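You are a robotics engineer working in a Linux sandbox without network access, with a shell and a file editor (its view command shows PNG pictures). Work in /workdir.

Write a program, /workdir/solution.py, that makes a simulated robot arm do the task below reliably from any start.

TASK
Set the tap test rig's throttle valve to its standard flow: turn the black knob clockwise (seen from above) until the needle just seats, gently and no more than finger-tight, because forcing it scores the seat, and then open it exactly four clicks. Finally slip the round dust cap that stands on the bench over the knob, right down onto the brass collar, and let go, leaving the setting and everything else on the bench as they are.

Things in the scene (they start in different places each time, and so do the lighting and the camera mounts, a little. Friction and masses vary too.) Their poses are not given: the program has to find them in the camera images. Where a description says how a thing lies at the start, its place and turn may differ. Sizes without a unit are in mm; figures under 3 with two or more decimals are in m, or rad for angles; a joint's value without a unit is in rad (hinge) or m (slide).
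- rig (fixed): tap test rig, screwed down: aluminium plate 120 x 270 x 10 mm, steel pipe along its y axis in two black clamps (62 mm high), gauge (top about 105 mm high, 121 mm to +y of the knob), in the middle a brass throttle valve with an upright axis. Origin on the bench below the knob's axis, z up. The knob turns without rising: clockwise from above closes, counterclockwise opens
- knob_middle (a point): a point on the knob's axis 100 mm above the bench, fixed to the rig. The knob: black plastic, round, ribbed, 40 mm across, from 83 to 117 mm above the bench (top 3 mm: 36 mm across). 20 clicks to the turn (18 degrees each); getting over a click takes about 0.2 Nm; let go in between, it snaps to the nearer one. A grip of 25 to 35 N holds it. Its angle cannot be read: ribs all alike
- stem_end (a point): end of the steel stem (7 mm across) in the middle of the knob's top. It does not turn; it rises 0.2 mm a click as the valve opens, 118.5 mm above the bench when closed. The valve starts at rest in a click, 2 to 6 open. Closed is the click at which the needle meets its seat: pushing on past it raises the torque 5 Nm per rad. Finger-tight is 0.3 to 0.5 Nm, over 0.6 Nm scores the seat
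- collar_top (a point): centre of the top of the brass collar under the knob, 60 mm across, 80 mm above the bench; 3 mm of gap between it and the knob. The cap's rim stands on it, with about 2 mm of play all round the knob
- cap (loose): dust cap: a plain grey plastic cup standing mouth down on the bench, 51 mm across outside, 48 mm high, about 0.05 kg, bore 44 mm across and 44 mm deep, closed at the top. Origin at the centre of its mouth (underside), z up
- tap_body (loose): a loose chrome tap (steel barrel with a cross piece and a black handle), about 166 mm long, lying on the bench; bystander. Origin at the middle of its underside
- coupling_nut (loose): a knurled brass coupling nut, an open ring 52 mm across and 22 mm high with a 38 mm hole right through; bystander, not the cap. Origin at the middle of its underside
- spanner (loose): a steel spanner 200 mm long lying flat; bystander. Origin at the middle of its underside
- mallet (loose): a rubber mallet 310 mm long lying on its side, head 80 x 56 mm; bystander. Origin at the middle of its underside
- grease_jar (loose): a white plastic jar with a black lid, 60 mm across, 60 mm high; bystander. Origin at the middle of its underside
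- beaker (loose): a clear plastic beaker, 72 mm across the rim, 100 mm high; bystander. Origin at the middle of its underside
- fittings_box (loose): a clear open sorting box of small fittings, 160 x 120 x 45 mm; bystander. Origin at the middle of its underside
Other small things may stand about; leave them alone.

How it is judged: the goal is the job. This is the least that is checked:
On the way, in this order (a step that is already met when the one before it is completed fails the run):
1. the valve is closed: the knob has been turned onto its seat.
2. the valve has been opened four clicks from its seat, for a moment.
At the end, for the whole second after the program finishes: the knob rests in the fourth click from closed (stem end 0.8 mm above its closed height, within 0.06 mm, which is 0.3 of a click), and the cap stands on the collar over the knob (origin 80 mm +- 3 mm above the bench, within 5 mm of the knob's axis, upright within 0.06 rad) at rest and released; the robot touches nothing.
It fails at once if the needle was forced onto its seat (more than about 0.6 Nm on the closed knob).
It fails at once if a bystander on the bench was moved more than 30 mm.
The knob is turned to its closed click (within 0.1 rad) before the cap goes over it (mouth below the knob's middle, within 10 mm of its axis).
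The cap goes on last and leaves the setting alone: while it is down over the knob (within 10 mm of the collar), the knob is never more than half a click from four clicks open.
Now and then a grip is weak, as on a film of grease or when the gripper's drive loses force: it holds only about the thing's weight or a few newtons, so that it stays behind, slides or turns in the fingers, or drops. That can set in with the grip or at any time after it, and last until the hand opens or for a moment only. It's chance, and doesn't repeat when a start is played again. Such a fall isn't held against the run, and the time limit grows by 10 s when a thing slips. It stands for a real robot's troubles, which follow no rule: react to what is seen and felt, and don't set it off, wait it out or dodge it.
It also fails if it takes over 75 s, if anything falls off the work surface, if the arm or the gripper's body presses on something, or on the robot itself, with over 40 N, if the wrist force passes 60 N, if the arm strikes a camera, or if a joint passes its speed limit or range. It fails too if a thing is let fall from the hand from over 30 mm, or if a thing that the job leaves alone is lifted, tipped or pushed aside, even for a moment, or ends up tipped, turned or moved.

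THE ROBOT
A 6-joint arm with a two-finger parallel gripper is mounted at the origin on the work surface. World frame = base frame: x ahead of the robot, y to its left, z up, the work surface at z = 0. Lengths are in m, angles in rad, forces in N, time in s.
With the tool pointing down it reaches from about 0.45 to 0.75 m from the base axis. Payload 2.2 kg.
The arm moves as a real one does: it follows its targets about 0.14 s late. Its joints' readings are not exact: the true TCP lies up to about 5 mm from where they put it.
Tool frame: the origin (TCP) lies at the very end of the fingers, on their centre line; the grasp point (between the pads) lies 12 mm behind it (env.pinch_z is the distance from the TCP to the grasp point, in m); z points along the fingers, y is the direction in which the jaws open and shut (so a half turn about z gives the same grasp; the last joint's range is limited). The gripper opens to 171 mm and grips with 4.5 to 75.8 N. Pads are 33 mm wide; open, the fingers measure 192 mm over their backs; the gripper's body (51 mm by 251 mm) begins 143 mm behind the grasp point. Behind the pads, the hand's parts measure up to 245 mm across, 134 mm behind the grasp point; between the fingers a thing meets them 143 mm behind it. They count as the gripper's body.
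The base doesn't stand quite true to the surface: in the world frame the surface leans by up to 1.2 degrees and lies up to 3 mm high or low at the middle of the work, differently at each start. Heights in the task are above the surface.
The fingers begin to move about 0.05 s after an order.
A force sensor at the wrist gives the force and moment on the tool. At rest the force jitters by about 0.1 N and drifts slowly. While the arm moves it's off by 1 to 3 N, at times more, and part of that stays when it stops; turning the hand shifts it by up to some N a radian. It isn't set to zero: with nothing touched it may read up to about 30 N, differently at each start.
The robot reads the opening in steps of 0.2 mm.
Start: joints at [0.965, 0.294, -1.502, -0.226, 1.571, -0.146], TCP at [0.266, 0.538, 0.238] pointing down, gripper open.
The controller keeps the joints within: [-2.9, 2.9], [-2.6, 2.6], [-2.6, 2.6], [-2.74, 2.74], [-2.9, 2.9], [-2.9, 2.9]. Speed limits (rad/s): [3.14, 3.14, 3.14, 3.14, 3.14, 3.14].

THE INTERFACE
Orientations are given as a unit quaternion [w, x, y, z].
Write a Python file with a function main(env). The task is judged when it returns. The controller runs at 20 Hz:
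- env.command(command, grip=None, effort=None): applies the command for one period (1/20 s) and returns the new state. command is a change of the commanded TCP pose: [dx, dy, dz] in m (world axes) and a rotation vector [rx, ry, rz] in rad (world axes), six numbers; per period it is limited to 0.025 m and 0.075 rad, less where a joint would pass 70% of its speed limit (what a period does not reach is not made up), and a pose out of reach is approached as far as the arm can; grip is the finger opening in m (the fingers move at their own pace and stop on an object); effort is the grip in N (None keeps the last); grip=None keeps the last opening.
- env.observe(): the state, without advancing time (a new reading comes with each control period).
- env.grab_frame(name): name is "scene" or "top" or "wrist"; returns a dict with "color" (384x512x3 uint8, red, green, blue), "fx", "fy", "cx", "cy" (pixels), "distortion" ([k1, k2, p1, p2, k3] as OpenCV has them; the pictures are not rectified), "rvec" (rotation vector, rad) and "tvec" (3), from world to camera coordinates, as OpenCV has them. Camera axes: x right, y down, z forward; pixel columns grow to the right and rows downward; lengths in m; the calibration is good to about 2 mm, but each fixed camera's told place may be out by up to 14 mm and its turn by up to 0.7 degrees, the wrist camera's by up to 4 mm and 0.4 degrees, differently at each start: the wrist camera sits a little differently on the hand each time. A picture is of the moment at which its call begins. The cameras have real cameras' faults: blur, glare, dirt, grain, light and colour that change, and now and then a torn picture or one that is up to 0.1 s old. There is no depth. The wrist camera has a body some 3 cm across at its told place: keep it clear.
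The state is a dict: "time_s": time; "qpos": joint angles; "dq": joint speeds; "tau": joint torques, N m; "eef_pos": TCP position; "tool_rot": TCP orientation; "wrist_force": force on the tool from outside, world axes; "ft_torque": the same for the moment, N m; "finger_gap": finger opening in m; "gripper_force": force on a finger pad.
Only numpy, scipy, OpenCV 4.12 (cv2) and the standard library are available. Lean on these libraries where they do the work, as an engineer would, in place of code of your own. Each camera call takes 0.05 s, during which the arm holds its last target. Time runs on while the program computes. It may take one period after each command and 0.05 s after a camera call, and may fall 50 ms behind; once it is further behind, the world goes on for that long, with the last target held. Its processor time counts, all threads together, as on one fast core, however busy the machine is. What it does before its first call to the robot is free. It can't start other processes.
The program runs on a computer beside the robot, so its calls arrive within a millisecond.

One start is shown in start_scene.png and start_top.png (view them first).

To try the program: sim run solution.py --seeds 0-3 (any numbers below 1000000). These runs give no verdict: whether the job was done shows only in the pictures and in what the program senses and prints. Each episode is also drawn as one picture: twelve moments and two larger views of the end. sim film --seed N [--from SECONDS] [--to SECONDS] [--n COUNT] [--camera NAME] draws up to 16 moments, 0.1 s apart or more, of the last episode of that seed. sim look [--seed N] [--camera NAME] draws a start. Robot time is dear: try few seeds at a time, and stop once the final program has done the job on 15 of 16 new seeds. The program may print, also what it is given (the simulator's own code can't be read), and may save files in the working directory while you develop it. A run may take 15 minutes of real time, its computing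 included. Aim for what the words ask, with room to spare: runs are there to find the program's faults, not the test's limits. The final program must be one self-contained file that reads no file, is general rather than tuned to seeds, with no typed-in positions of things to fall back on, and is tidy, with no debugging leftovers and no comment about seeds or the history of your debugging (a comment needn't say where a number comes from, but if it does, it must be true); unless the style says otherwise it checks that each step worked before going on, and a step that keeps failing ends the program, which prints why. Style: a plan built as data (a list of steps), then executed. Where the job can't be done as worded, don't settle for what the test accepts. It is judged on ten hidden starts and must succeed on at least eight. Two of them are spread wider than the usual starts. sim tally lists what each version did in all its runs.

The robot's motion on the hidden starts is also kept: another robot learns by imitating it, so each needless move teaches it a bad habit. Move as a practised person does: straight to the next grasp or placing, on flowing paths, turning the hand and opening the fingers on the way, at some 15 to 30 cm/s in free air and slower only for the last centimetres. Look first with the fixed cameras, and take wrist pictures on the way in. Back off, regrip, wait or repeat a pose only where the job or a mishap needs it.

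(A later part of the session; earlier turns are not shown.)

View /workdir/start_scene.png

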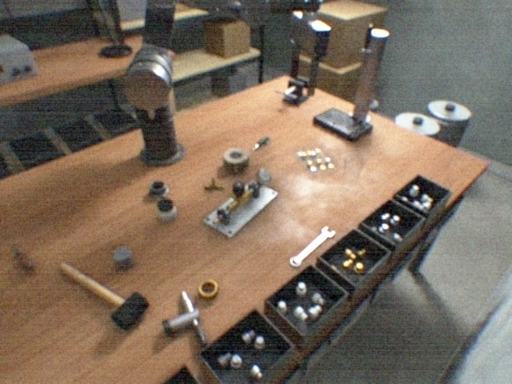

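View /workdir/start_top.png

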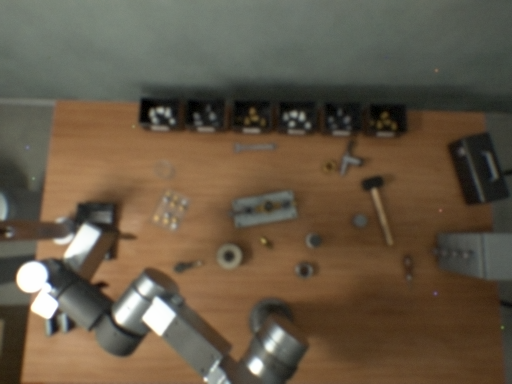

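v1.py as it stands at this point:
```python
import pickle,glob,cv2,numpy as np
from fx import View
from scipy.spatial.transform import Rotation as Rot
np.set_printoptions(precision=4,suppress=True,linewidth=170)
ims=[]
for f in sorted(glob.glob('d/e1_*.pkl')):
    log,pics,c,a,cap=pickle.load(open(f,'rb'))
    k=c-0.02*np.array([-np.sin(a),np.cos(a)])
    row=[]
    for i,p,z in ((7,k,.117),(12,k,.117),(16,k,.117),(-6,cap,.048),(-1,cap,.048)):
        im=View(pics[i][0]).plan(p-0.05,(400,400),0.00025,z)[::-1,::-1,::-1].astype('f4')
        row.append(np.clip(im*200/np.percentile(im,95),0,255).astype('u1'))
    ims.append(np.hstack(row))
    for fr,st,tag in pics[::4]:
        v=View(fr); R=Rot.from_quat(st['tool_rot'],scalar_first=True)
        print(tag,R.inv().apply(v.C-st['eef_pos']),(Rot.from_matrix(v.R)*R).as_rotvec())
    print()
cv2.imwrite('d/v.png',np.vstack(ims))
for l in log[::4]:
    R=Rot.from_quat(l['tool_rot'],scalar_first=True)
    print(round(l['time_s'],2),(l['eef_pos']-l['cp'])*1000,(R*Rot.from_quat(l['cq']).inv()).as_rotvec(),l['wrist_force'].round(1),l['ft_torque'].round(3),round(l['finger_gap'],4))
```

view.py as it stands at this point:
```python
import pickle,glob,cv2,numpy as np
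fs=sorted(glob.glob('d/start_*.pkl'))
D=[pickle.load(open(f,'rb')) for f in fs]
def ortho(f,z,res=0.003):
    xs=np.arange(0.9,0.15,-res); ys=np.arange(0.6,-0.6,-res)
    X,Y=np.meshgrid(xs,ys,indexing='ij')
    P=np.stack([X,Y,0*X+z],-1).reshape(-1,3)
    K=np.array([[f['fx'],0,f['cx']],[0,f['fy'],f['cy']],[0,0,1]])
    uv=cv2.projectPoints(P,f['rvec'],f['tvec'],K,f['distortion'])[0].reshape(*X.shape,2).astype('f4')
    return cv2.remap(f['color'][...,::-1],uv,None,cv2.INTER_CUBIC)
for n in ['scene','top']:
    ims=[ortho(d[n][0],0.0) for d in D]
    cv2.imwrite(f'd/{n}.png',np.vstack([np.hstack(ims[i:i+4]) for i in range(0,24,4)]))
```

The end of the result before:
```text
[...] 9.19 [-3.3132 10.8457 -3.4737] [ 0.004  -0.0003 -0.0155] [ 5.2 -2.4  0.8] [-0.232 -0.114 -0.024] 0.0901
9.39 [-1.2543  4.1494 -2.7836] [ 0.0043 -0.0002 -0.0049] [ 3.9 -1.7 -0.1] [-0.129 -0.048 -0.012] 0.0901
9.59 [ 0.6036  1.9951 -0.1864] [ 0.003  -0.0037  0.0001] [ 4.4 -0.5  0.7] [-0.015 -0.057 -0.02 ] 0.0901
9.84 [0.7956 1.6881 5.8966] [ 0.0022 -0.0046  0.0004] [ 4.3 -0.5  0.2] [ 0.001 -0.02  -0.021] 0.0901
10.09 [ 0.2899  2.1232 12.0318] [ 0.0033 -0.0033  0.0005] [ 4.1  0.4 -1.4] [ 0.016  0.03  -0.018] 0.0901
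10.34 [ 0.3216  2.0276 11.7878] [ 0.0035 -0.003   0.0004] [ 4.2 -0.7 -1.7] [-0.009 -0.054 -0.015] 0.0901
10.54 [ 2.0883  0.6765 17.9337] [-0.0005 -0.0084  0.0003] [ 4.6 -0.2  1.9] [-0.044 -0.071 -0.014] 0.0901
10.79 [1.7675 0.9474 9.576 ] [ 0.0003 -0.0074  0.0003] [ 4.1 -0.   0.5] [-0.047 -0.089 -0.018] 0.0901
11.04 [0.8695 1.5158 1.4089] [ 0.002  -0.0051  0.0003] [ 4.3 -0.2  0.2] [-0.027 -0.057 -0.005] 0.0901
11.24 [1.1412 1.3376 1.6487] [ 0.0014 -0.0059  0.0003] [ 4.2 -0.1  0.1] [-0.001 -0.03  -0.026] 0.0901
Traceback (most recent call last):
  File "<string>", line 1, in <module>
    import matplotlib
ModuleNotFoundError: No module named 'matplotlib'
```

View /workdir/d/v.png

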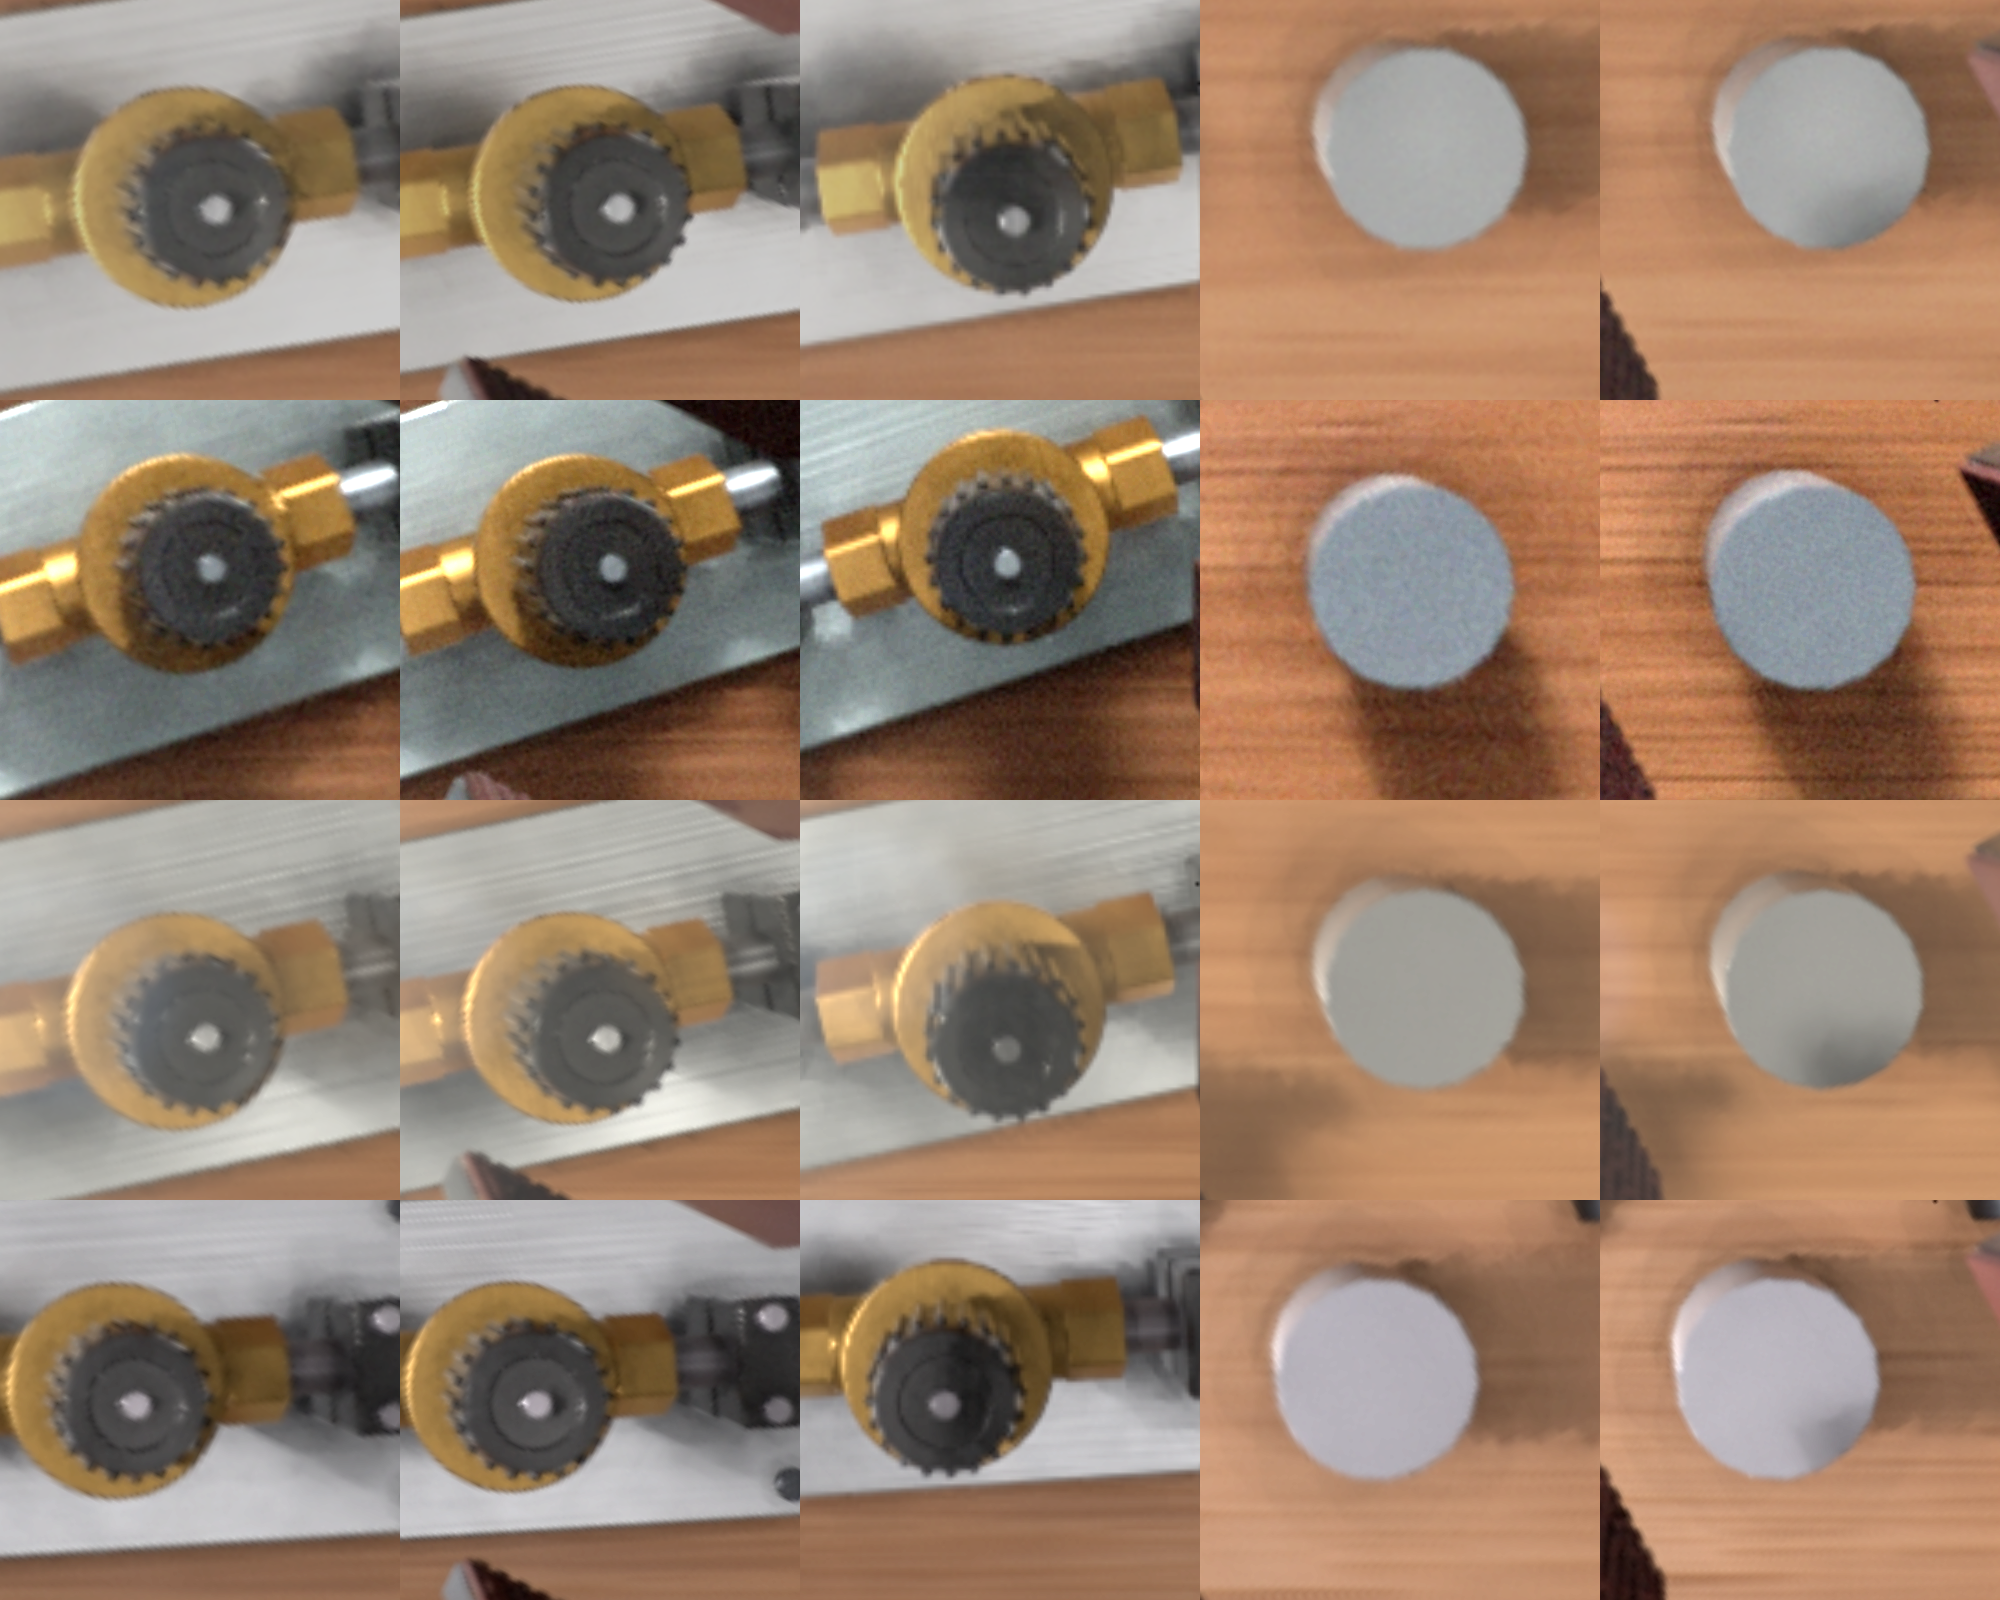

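```bash
cd /workdir; cat > wr.txt <<'E'
def peak(S):
    i=np.array(np.unravel_index(S.argmax(),S.shape)); o=i.astype(float)
    if (i>0).all() and (i<np.array(S.shape)-1).all():
        for k,(a,b,c) in enumerate((S[i[0]-1:i[0]+2,i[1]],S[i[0],i[1]-1:i[1]+2])):
            o[k]+=0.5*(a-c)/(a-2*b+c-1e-9)
    return o,S.max()
def wgrid(r,res):
    n=int(round(r/res)); return np.mgrid[-n:n+1,-n:n+1]*res
def see_knob(v,guess,z,reach=0.035):
    res=0.0007; n=int((reach+0.04)/res); corner=guess[:2]-n*res
    L=np.log(cv2.GaussianBlur(v.plan(corner,(2*n+1,)*2,res,z).astype('f4'),(0,0),1)+4)
    X,Y=wgrid(0.04,res); h=X.shape[0]//2
    def disc(r,drop):
        k=(v.C[2]-z)/(v.C[2]-z+drop); o=(v.C[:2]-guess[:2])*(1-k)
        return soft(np.hypot(X-o[0],Y-o[1])-r*k,0.002)
    knob=np.maximum.reduce([disc(0.019,d) for d in (0.004,0.012,0.02,0.028)])
    brass=disc(0.03,0.039)*(1-knob)
    S=cv2.matchTemplate(L[...,0]+L[...,1]-2*L[...,2],brass.astype('f4'),cv2.TM_CCOEFF_NORMED)
    lum=L.mean(2)
    S2=cv2.matchTemplate(lum,(1-knob+disc(0.0035,0)).astype('f4'),cv2.TM_CCOEFF_NORMED)
    o,s1=peak(S+0.5*S2); c=np.round(o).astype(int)+h
    X,Y=wgrid(0.007,res); m=X.shape[0]//2; w=m+7
    S=cv2.matchTemplate(lum[c[0]-w:c[0]+w+1,c[1]-w:c[1]+w+1],soft(np.hypot(X,Y)-0.0035,0.002).astype('f4'),cv2.TM_CCOEFF_NORMED)
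    o2,s2=peak(S)
    return corner+(c+o2-7)*res,s1,s2,corner+(o+h)*res
E
cat > v2.py <<'E'
exec(open('lib.txt').read()); exec(open('wr.txt').read())
import glob
np.set_printoptions(precision=2,suppress=True,linewidth=170)
for f in sorted(glob.glob('d/e1_*.pkl')):
    log,pics,c,a,cap=pickle.load(open(f,'rb'))
    k=c-0.02*np.array([-np.sin(a),np.cos(a)])
    for fr,st,tag in pics[4:17]:
        t=time.time();p,s1,s2,pc=see_knob(View(fr),k,0.119)
        print(tag,st['eef_pos']*1000,(p-k)*1000,(pc-p)*1000,round(s1,2),round(s2,2),round(time.time()-t,3))
    print()
E
python3 v2.py
```

```text
knob [491.55 294.94 233.58] [-4.53 -3.01] [2.27 1.58] 0.58 0.52 0.008
knob [549.1  233.21 232.15] [-1.88 -4.12] [0.17 1.28] 0.99 0.9 0.006
knob [587.61 192.7  231.29] [-2.36 -3.78] [0.81 0.18] 1.01 0.95 0.006
knob [597.95 181.92 231.1 ] [-2.5 -3.7] [0.84 0.34] 0.96 0.96 0.007
knob [599.23 181.69 228.89] [-2.5  -3.58] [0.89 0.2 ] 0.97 0.95 0.007
knob [599.03 181.54 208.09] [-2.39 -3.84] [0.87 0.44] 0.96 0.95 0.007
knob [599.3  181.51 181.31] [-2.37 -4.02] [1.03 0.63] 0.94 0.95 0.007
knob [598.89 181.44 160.63] [-2.29 -4.25] [1.02 0.81] 0.94 0.96 0.007
knob [598.53 181.44 156.33] [-2.21 -4.31] [0.9  0.86] 0.92 0.96 0.007
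turn [598.33 180.68 155.41] [-2.68 -4.35] [1.06 0.86] 0.89 0.96 0.007
turn [598.2  180.67 155.06] [-4.07 -4.26] [1.38 0.82] 0.89 0.96 0.007
turn [598.23 180.74 155.6 ] [-5.38 -3.42] [2.11 0.61] 0.79 0.89 0.007
turn [598.24 181.26 155.87] [-5.14 -3.37] [1.77 0.63] 0.79 0.92 0.007

knob [457.45 336.79 230.23] [ 8.   -2.42] [-1.83  1.53] 0.5 0.77 0.007
knob [506.33 286.41 228.15] [ 6.8  -2.02] [-0.26 -0.22] 0.95 0.77 0.006
knob [538.93 252.67 226.39] [ 7.91 -2.62] [-0.98 -0.03] 0.86 0.96 0.006
knob [547.72 243.35 225.97] [ 8.06 -2.58] [-1.06 -0.11] 0.89 0.96 0.006
knob [548.96 243.37 223.74] [ 7.97 -2.74] [-0.9   0.04] 0.87 0.97 0.006
knob [548.74 243.2  202.95] [ 8.   -2.68] [-0.99 -0.04] 0.91 0.96 0.006
knob [549.   243.22 176.15] [ 8.1  -2.75] [-1.1   0.05] 0.86 0.97 0.007
knob [548.59 243.07 155.48] [ 8.17 -2.78] [-1.22  0.17] 0.84 0.97 0.007
knob [548.25 243.03 151.22] [ 8.2  -2.85] [-1.36  0.25] 0.84 0.96 0.007
turn [548.15 242.62 150.76] [ 8.31 -2.48] [-1.21  0.1 ] 0.8 0.97 0.007
turn [548.06 242.6  150.69] [ 8.92 -2.01] [-1.06  0.09] 0.8 0.97 0.007
turn [547.92 242.59 150.55] [ 9.45 -1.81] [-0.97 -0.  ] 0.78 0.95 0.007
turn [547.94 242.92 150.76] [ 9.59 -1.83] [-1.03 -0.07] 0.77 0.96 0.007

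knob [411.39 232.16 231.28] [-14.7   5.6] [ 4.95 -4.63] 0.76 0.26 0.007
knob [447.32 154.54 228.94] [-10.14  -0.54] [1.36 1.09] 0.94 0.95 0.007
knob [471.98 102.99 227.44] [-9.62 -0.72] [1.52 0.12] 0.99 0.96 0.007
knob [479.51  89.56 226.34] [-9.5  -0.91] [1.72 0.33] 0.86 0.96 0.007
knob [481.25  89.3  224.36] [-9.52 -1.  ] [1.71 0.47] 0.86 0.96 0.007
knob [480.68  89.19 203.37] [-9.59 -0.97] [1.82 0.43] 0.86 0.97 0.009
knob [480.66  89.14 176.24] [-9.65 -1.14] [1.78 0.71] 0.92 0.98 0.006
knob [480.29  89.13 155.69] [-9.68 -1.05] [1.95 0.87] 0.83 0.97 0.006
knob [479.97  89.12 151.57] [-9.68 -1.06] [1.96 0.91] 0.82 0.97 0.006
turn [479.84  88.8  151.16] [-9.99 -1.28] [2.05 0.83] 0.8 0.98 0.006
turn [479.72  88.79 150.84] [-10.8  -1.8] [1.96 0.69] 0.75 0.89 0.006
turn [479.59  88.81 150.98] [-11.97  -1.54] [2.49 0.51] 0.76 0.98 0.006
turn [479.65  89.09 151.13] [-11.99  -1.55] [2.52 0.6 ] 0.71 0.96 0.006

knob [415.89 211.18 228.8 ] [ 3.5 20.3] [-4.62 -4.65] 0.71 0.33 0.006
knob [452.85 127.98 225.53] [-1.82 16.82] [ 0.78 -1.  ] 0.94 0.95 0.005
knob [478.01  72.57 223.39] [-1.48 16.33] [ 1.11 -1.68] 0.94 0.96 0.006
knob [485.28  57.99 221.42] [-1.43 16.3 ] [ 1.13 -1.32] 0.91 0.97 0.006
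knob [487.    57.59 219.36] [-1.42 16.21] [ 1.14 -1.35] 0.9 0.98 0.005
knob [486.41  57.52 198.36] [-1.3  16.42] [ 1.09 -1.48] 0.9 0.95 0.005
knob [486.4   57.48 171.23] [-1.27 16.13] [ 1.11 -1.39] 0.89 0.96 0.005
knob [486.02  57.49 150.68] [-1.24 16.18] [ 1.15 -1.46] 0.88 0.96 0.005
knob [485.68  57.5  146.55] [-1.18 16.34] [ 1.17 -1.64] 0.88 0.93 0.005
turn [485.54  57.5  146.26] [-0.93 16.  ] [ 1.1  -1.67] 0.84 0.95 0.005
turn [485.53  57.3  146.12] [-0.51 14.85] [ 1.19 -1.48] 0.7 0.92 0.007
turn [485.51  57.32 146.17] [-0.73 14.48] [ 1.18 -1.81] 0.79 0.8 0.005
turn [485.43  57.51 146.17] [-0.9  14.17] [ 1.32 -1.53] 0.8 0.81 0.005
```

```bash
cd /workdir; cat > v3.py <<'E'
import glob,pickle,numpy as np
from scipy.spatial.transform import Rotation as Rot
np.set_printoptions(precision=4,suppress=True,linewidth=170)
for f in sorted(glob.glob('d/e1_*.pkl'))[:1]:
    log,pics,c,a,cap=pickle.load(open(f,'rb'))
    for l in log[:14]+log[44:82:2]: print(round(l['time_s'],2),l['eef_pos'],l['cp'],l['qpos'],l['dq'].round(2))
for f in sorted(glob.glob('d/start_*.pkl'))[:8]:
    s=pickle.load(open(f,'rb'))['s']; print(s['time_s'],s['eef_pos'],s['qpos'])
E
python3 v3.py
cat lib.txt wr.txt > e2.py; cat >> e2.py <<'E'
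def main(env):
    c,a,cap=look(env); k=c-0.022*np.array([-np.sin(a),np.cos(a)])
    A=Arm(env); A.tag='go'; A.p=np.array([0.266,0.538,0.238]); A.R=down(1.111)
    A.move(np.r_[k,0.17],down(1.11),2.2,0.08); A.wait(6)
    k,s1,s2,_=see_knob(View(A.pic()),k,0.119); print(k,s1,s2)
    A.move(np.r_[k,0.094],down(1.11),1.0); A.wait(8);A.pic()
    A.tag='zero';A.wait(6); F0=np.mean([l['wrist_force'] for l in A.log[-6:]],0); M0=np.mean([l['ft_torque'] for l in A.log[-6:]],0)
    def adm(dyaw,grip=None,effort=None):
        F=A.s['wrist_force']-F0
        A.step(A.p+np.clip(F*0.0003*0.05,-0.0005,0.0005),Rot.from_euler('z',dyaw)*A.R,grip,effort)
        return A.s['ft_torque'][2]-M0[2]
    A.tag='close'
    for i in range(30): adm(0,0.0,8)
    A.tag='firm'
    for i in range(16): adm(0,0.0,30)
    A.pic()
    A.tag='cw'
    for i in range(200):
        m=adm(-0.0125)
        if m>0.36: break
    A.tag='hold'
    for i in range(10): adm(0)
    A.pic()
    A.tag='ccw'
    for i in range(53): adm(0.025)
    A.tag='hold2'
    for i in range(10): adm(0)
    A.pic()
    A.tag='open';A.wait(15,0.08);A.pic()
    pickle.dump((A.log,A.pics,F0,M0),open('d/e2_%d.pkl'%time.time_ns(),'wb'))
E
sim run e2.py --seeds 0-2
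cat > plot.py <<'E'
import numpy as np,cv2
def plot(x,ys,lo,hi,W=1000,H=260,label='',step=None):
    im=np.full((H,W,3),255,'u1'); x=np.asarray(x); X=lambda v:((v-x.min())/(np.ptp(x)+1e-9)*(W-50)+45); Y=lambda v:(hi-np.asarray(v))/(hi-lo)*(H-20)+10
    for g in np.linspace(lo,hi,11) if step is None else np.arange(lo,hi+1e-9,step):
        cv2.line(im,(40,int(Y(g))),(W,int(Y(g))),(220,)*3); cv2.putText(im,'%.3g'%round(g,6),(0,int(Y(g))+4),0,0.35,(0,0,0))
    for g in np.linspace(x.min(),x.max(),11): cv2.putText(im,'%.2f'%g,(int(X(g))-15,H-2),0,0.35,(0,0,0))
    for y,c in zip(ys,[(0,0,220),(0,150,0),(220,0,0),(0,0,0),(200,0,200)]):
        cv2.polylines(im,[np.c_[X(x),Y(y)].round().astype('i4')],False,c,1,cv2.LINE_AA)
    cv2.putText(im,label,(50,22),0,0.5,(0,0,0)); return im
E
cat > v4.py <<'E'
import glob,pickle,numpy as np,cv2
from plot import plot
from scipy.spatial.transform import Rotation as Rot
cols=[]
for f in sorted(glob.glob('d/e2_*.pkl'))[-3:]:
    log,pics,F0,M0=pickle.load(open(f,'rb')); log=[l for l in log if l['tag']!='go']
    g=lambda k:np.array([l[k] for l in log]); t=g('time_s'); R=Rot.from_quat(g('tool_rot'),scalar_first=True); yaw=np.arctan2(*R.apply([1,0,0]).T[1::-1])
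    M=g('ft_torque')-M0;F=g('wrist_force')-F0; W=660
    cols.append(np.vstack([plot(t,[M[:,2],g('gripper_force')/100,g('finger_gap')*5],-.5,.5,W,label='Mz grip gap'),plot(yaw,[M[:,2]],-.5,.5,W,label='Mz/yaw'),plot(t,F.T,-20,20,W,label='F'),plot(t,M.T[:2],-3,3,W,label='Mxy'),plot(t,list(((g('eef_pos')-g('eef_pos')[0])*1000).T)+list(((g('cp')-g('cp')[0])*1000).T[:2]),-5,5,W,label='pos'),cv2.resize(pics[2][0]['color'][130:290,120:400,::-1],(W,380))]))
cv2.imwrite('d/v.png',np.hstack(cols))
E
python3 v4.py
```

View /workdir/d/v.png

```text
0.45 [0.2626 0.5325 0.2276] [0.2631 0.532  0.2276] [ 0.9647  0.3022 -1.5124 -0.2203  1.571  -0.1463] [ 0. -0.  0. -0.  0.  0.]
0.5 [0.2627 0.5326 0.2277] [0.2646 0.5304 0.2275] [ 0.9647  0.3021 -1.5122 -0.2204  1.571  -0.1463] [-0. -0. -0. -0.  0. -0.]
0.55 [0.2629 0.5323 0.2278] [0.267  0.5278 0.2275] [ 0.964   0.3016 -1.5127 -0.2203  1.5713 -0.1477] [-0.03 -0.03 -0.02 -0.01  0.   -0.05]
0.6 [0.2644 0.5319 0.229 ] [0.2703 0.5242 0.2274] [ 0.9615  0.2991 -1.5138 -0.2218  1.5713 -0.1508] [-0.08 -0.07 -0.03 -0.05 -0.   -0.08]
0.65 [0.2673 0.531  0.2314] [0.2745 0.5198 0.2273] [ 0.9566  0.2943 -1.5161 -0.225   1.5713 -0.1557] [-0.12 -0.11 -0.07 -0.07 -0.   -0.12]
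0.7 [0.2709 0.5291 0.2337] [0.2794 0.5144 0.2272] [ 0.9497  0.2879 -1.5206 -0.2284  1.5712 -0.1627] [-0.16 -0.14 -0.12 -0.06 -0.   -0.16]
0.8 [0.2795 0.5216 0.2359] [0.2851 0.5083 0.2271] [ 0.931   0.2742 -1.5347 -0.2337  1.5702 -0.1788] [-0.16 -0.11 -0.12 -0.04 -0.02 -0.13]
0.85 [0.2823 0.5189 0.2365] [0.2915 0.5015 0.2269] [ 0.9239  0.2689 -1.5407 -0.236   1.5709 -0.1867] [-0.14 -0.11 -0.14 -0.05  0.02 -0.2 ]
0.9 [0.286  0.515  0.2368] [0.2986 0.4939 0.2268] [ 0.9145  0.2626 -1.5487 -0.239   1.5716 -0.198 ] [-0.24 -0.14 -0.18 -0.07  0.   -0.25]
0.95 [0.292  0.5091 0.2369] [0.3063 0.4857 0.2266] [ 0.9004  0.255  -1.559  -0.2427  1.571  -0.2117] [-0.31 -0.17 -0.23 -0.07 -0.   -0.3 ]
1.0 [0.2986 0.5022 0.2368] [0.3145 0.4768 0.2264] [ 0.8839  0.2462 -1.5709 -0.2464  1.571  -0.2277] [-0.34 -0.18 -0.25 -0.08  0.   -0.34]
1.05 [0.3058 0.4945 0.2368] [0.3232 0.4675 0.2262] [ 0.8658  0.2368 -1.5835 -0.2503  1.571  -0.2457] [-0.38 -0.19 -0.26 -0.08 -0.   -0.38]
1.15 [0.3214 0.478  0.2367] [0.3324 0.4576 0.226 ] [ 0.8271  0.2193 -1.6068 -0.2573  1.5694 -0.2805] [-0.31 -0.13 -0.17 -0.06 -0.01 -0.26]
1.2 [0.326  0.473  0.2368] [0.342  0.4472 0.2258] [ 0.8142  0.2133 -1.6146 -0.2601  1.5712 -0.2954] [-0.25 -0.12 -0.17 -0.06  0.05 -0.35]
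3.0 [0.5963 0.1832 0.2303] [0.5946 0.1762 0.22  ] [ 0.1487  0.3604 -1.4538 -0.2584  1.588  -0.9613] [-0.03  0.03  0.06  0.01  0.   -0.04]
3.1 [0.5978 0.182  0.231 ] [0.5946 0.1762 0.22  ] [ 0.1464  0.3621 -1.4502 -0.2578  1.5879 -0.9638] [-0.    0.01  0.02  0.    0.   -0.01]
3.2 [0.5979 0.182  0.2311] [0.5946 0.1762 0.22  ] [ 0.1462  0.3623 -1.4495 -0.2575  1.588  -0.9644] [-0.  0.  0.  0.  0. -0.]
3.35 [0.598  0.1818 0.2311] [0.5946 0.1762 0.2195] [ 0.1459  0.3626 -1.4492 -0.2573  1.588  -0.9646] [-0.  0.  0. -0. -0. -0.]
3.45 [0.5982 0.1817 0.2308] [0.5946 0.1762 0.2154] [ 0.1457  0.3631 -1.4493 -0.2582  1.588  -0.9646] [-0.    0.01 -0.02 -0.05 -0.    0.  ]
3.55 [0.5992 0.1817 0.2289] [0.5946 0.1762 0.2083] [ 0.1455  0.3652 -1.456  -0.27    1.588  -0.9646] [-0.    0.04 -0.12 -0.17 -0.   -0.  ]
3.7 [0.5975 0.1813 0.2183] [0.5946 0.1762 0.1989] [ 0.1453  0.3733 -1.4776 -0.2935  1.588  -0.9647] [-0.    0.05 -0.13 -0.19  0.   -0.  ]
3.8 [0.5991 0.1816 0.2129] [0.5946 0.1762 0.1881] [ 0.1453  0.3792 -1.4933 -0.3203  1.588  -0.9646] [-0.    0.08 -0.2  -0.31  0.    0.  ]
3.95 [0.5975 0.1813 0.1963] [0.5946 0.1762 0.1769] [ 0.1452  0.3952 -1.5268 -0.3643  1.588  -0.9646] [-0.    0.1  -0.18 -0.2  -0.   -0.  ]
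4.05 [0.5983 0.1814 0.1898] [0.5946 0.1762 0.1661] [ 0.1453  0.4032 -1.5418 -0.3902  1.588  -0.9646] [ 0.    0.08 -0.15 -0.34  0.   -0.  ]
4.15 [0.5993 0.1815 0.1813] [0.5946 0.1762 0.1567] [ 0.1452  0.4142 -1.5601 -0.4228  1.588  -0.9646] [-0.    0.13 -0.21 -0.3  -0.   -0.  ]
4.3 [0.5973 0.1812 0.167 ] [0.5946 0.1762 0.1496] [ 0.1452  0.4311 -1.584  -0.4571  1.588  -0.9647] [ 0.    0.07 -0.09 -0.19  0.   -0.  ]
4.4 [0.5991 0.1815 0.1634] [0.5946 0.1762 0.1455] [ 0.1452  0.4379 -1.5926 -0.4783  1.588  -0.9647] [-0.    0.07 -0.09 -0.18 -0.   -0.  ]
4.55 [0.5977 0.1813 0.1561] [0.5946 0.1762 0.145 ] [ 0.1452  0.4467 -1.6039 -0.494   1.588  -0.9647] [-0.    0.03 -0.03 -0.05 -0.   -0.  ]
4.65 [0.5984 0.1814 0.1562] [0.5946 0.1762 0.145 ] [ 0.1452  0.4473 -1.6045 -0.4974  1.588  -0.9646] [ 0.   -0.01  0.01 -0.02  0.   -0.  ]
4.75 [0.5986 0.1814 0.1564] [0.5946 0.1762 0.145 ] [ 0.1452  0.4473 -1.6045 -0.4983  1.588  -0.9646] [-0.    0.   -0.01  0.01 -0.    0.  ]
4.85 [0.5985 0.1814 0.1563] [0.5946 0.1762 0.145 ] [ 0.1452  0.4473 -1.6047 -0.4983  1.588  -0.9646] [ 0. -0.  0. -0.  0. -0.]
5.0 [0.5984 0.1814 0.1562] [0.5946 0.1762 0.145 ] [ 0.1452  0.4473 -1.605  -0.4982  1.5879 -0.9646] [ 0. -0. -0. -0.  0. -0.]
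5.1 [0.5984 0.1813 0.1561] [0.5946 0.1762 0.145 ] [ 0.1452  0.4473 -1.6051 -0.4983  1.5878 -0.96  ] [-0.    0.   -0.   -0.   -0.    0.13]
0.45 [0.2654 0.5362 0.2372] [ 0.9645  0.2943 -1.5023 -0.2203  1.5708 -0.1463]
0.45 [0.2648 0.5358 0.2327] [ 0.9648  0.3021 -1.5023 -0.2204  1.571  -0.1463]
0.45 [0.2631 0.5331 0.2322] [ 0.9647  0.2943 -1.5124 -0.2204  1.571  -0.1463]
0.45 [0.2626 0.5325 0.2276] [ 0.9647  0.3022 -1.5124 -0.2203  1.571  -0.1463]
0.45 [0.2648 0.5358 0.2326] [ 0.9647  0.3023 -1.5023 -0.2204  1.571  -0.1463]
0.45 [0.2627 0.5325 0.2276] [ 0.9646  0.3023 -1.5123 -0.2203  1.5709 -0.1463]
0.45 [0.2648 0.5358 0.2327] [ 0.9648  0.3021 -1.5023 -0.2204  1.571  -0.1463]
0.45 [0.2651 0.5363 0.2373] [ 0.9648  0.2943 -1.5023 -0.2203  1.5711 -0.1463]
seed 0: ran (13.24 s, 0.09 s of it while the program computed)
  peaks (forces smoothed over 0.04 s; joint_speed as a share of its limit): {'wrist_N': 19.98, 'joint_speed': 0.35}
  printed:
    [0.59229613 0.17207363] 0.94479823 0.9623273
seed 1: ran (13.33 s, 0.08 s of it while the program computed)
  peaks (forces smoothed over 0.04 s; joint_speed as a share of its limit): {'wrist_N': 5.04, 'joint_speed': 0.19}
  printed:
    [0.55455073 0.2383443 ] 0.81898 0.9721651
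seed 2: ran (13.25 s, 0.1 s of it while the program computed)
  peaks (forces smoothed over 0.04 s; joint_speed as a share of its limit): {'wrist_N': 22.81, 'joint_speed': 0.23}
  printed:
    [0.46696619 0.08351597] 0.848889 0.9709423
seed 0 drawn, picture: /workdir/pics/film_31_0.png
seed 1 drawn, picture: /workdir/pics/film_31_1.png
seed 2 drawn, picture: /workdir/pics/film_31_2.png
3 run
```

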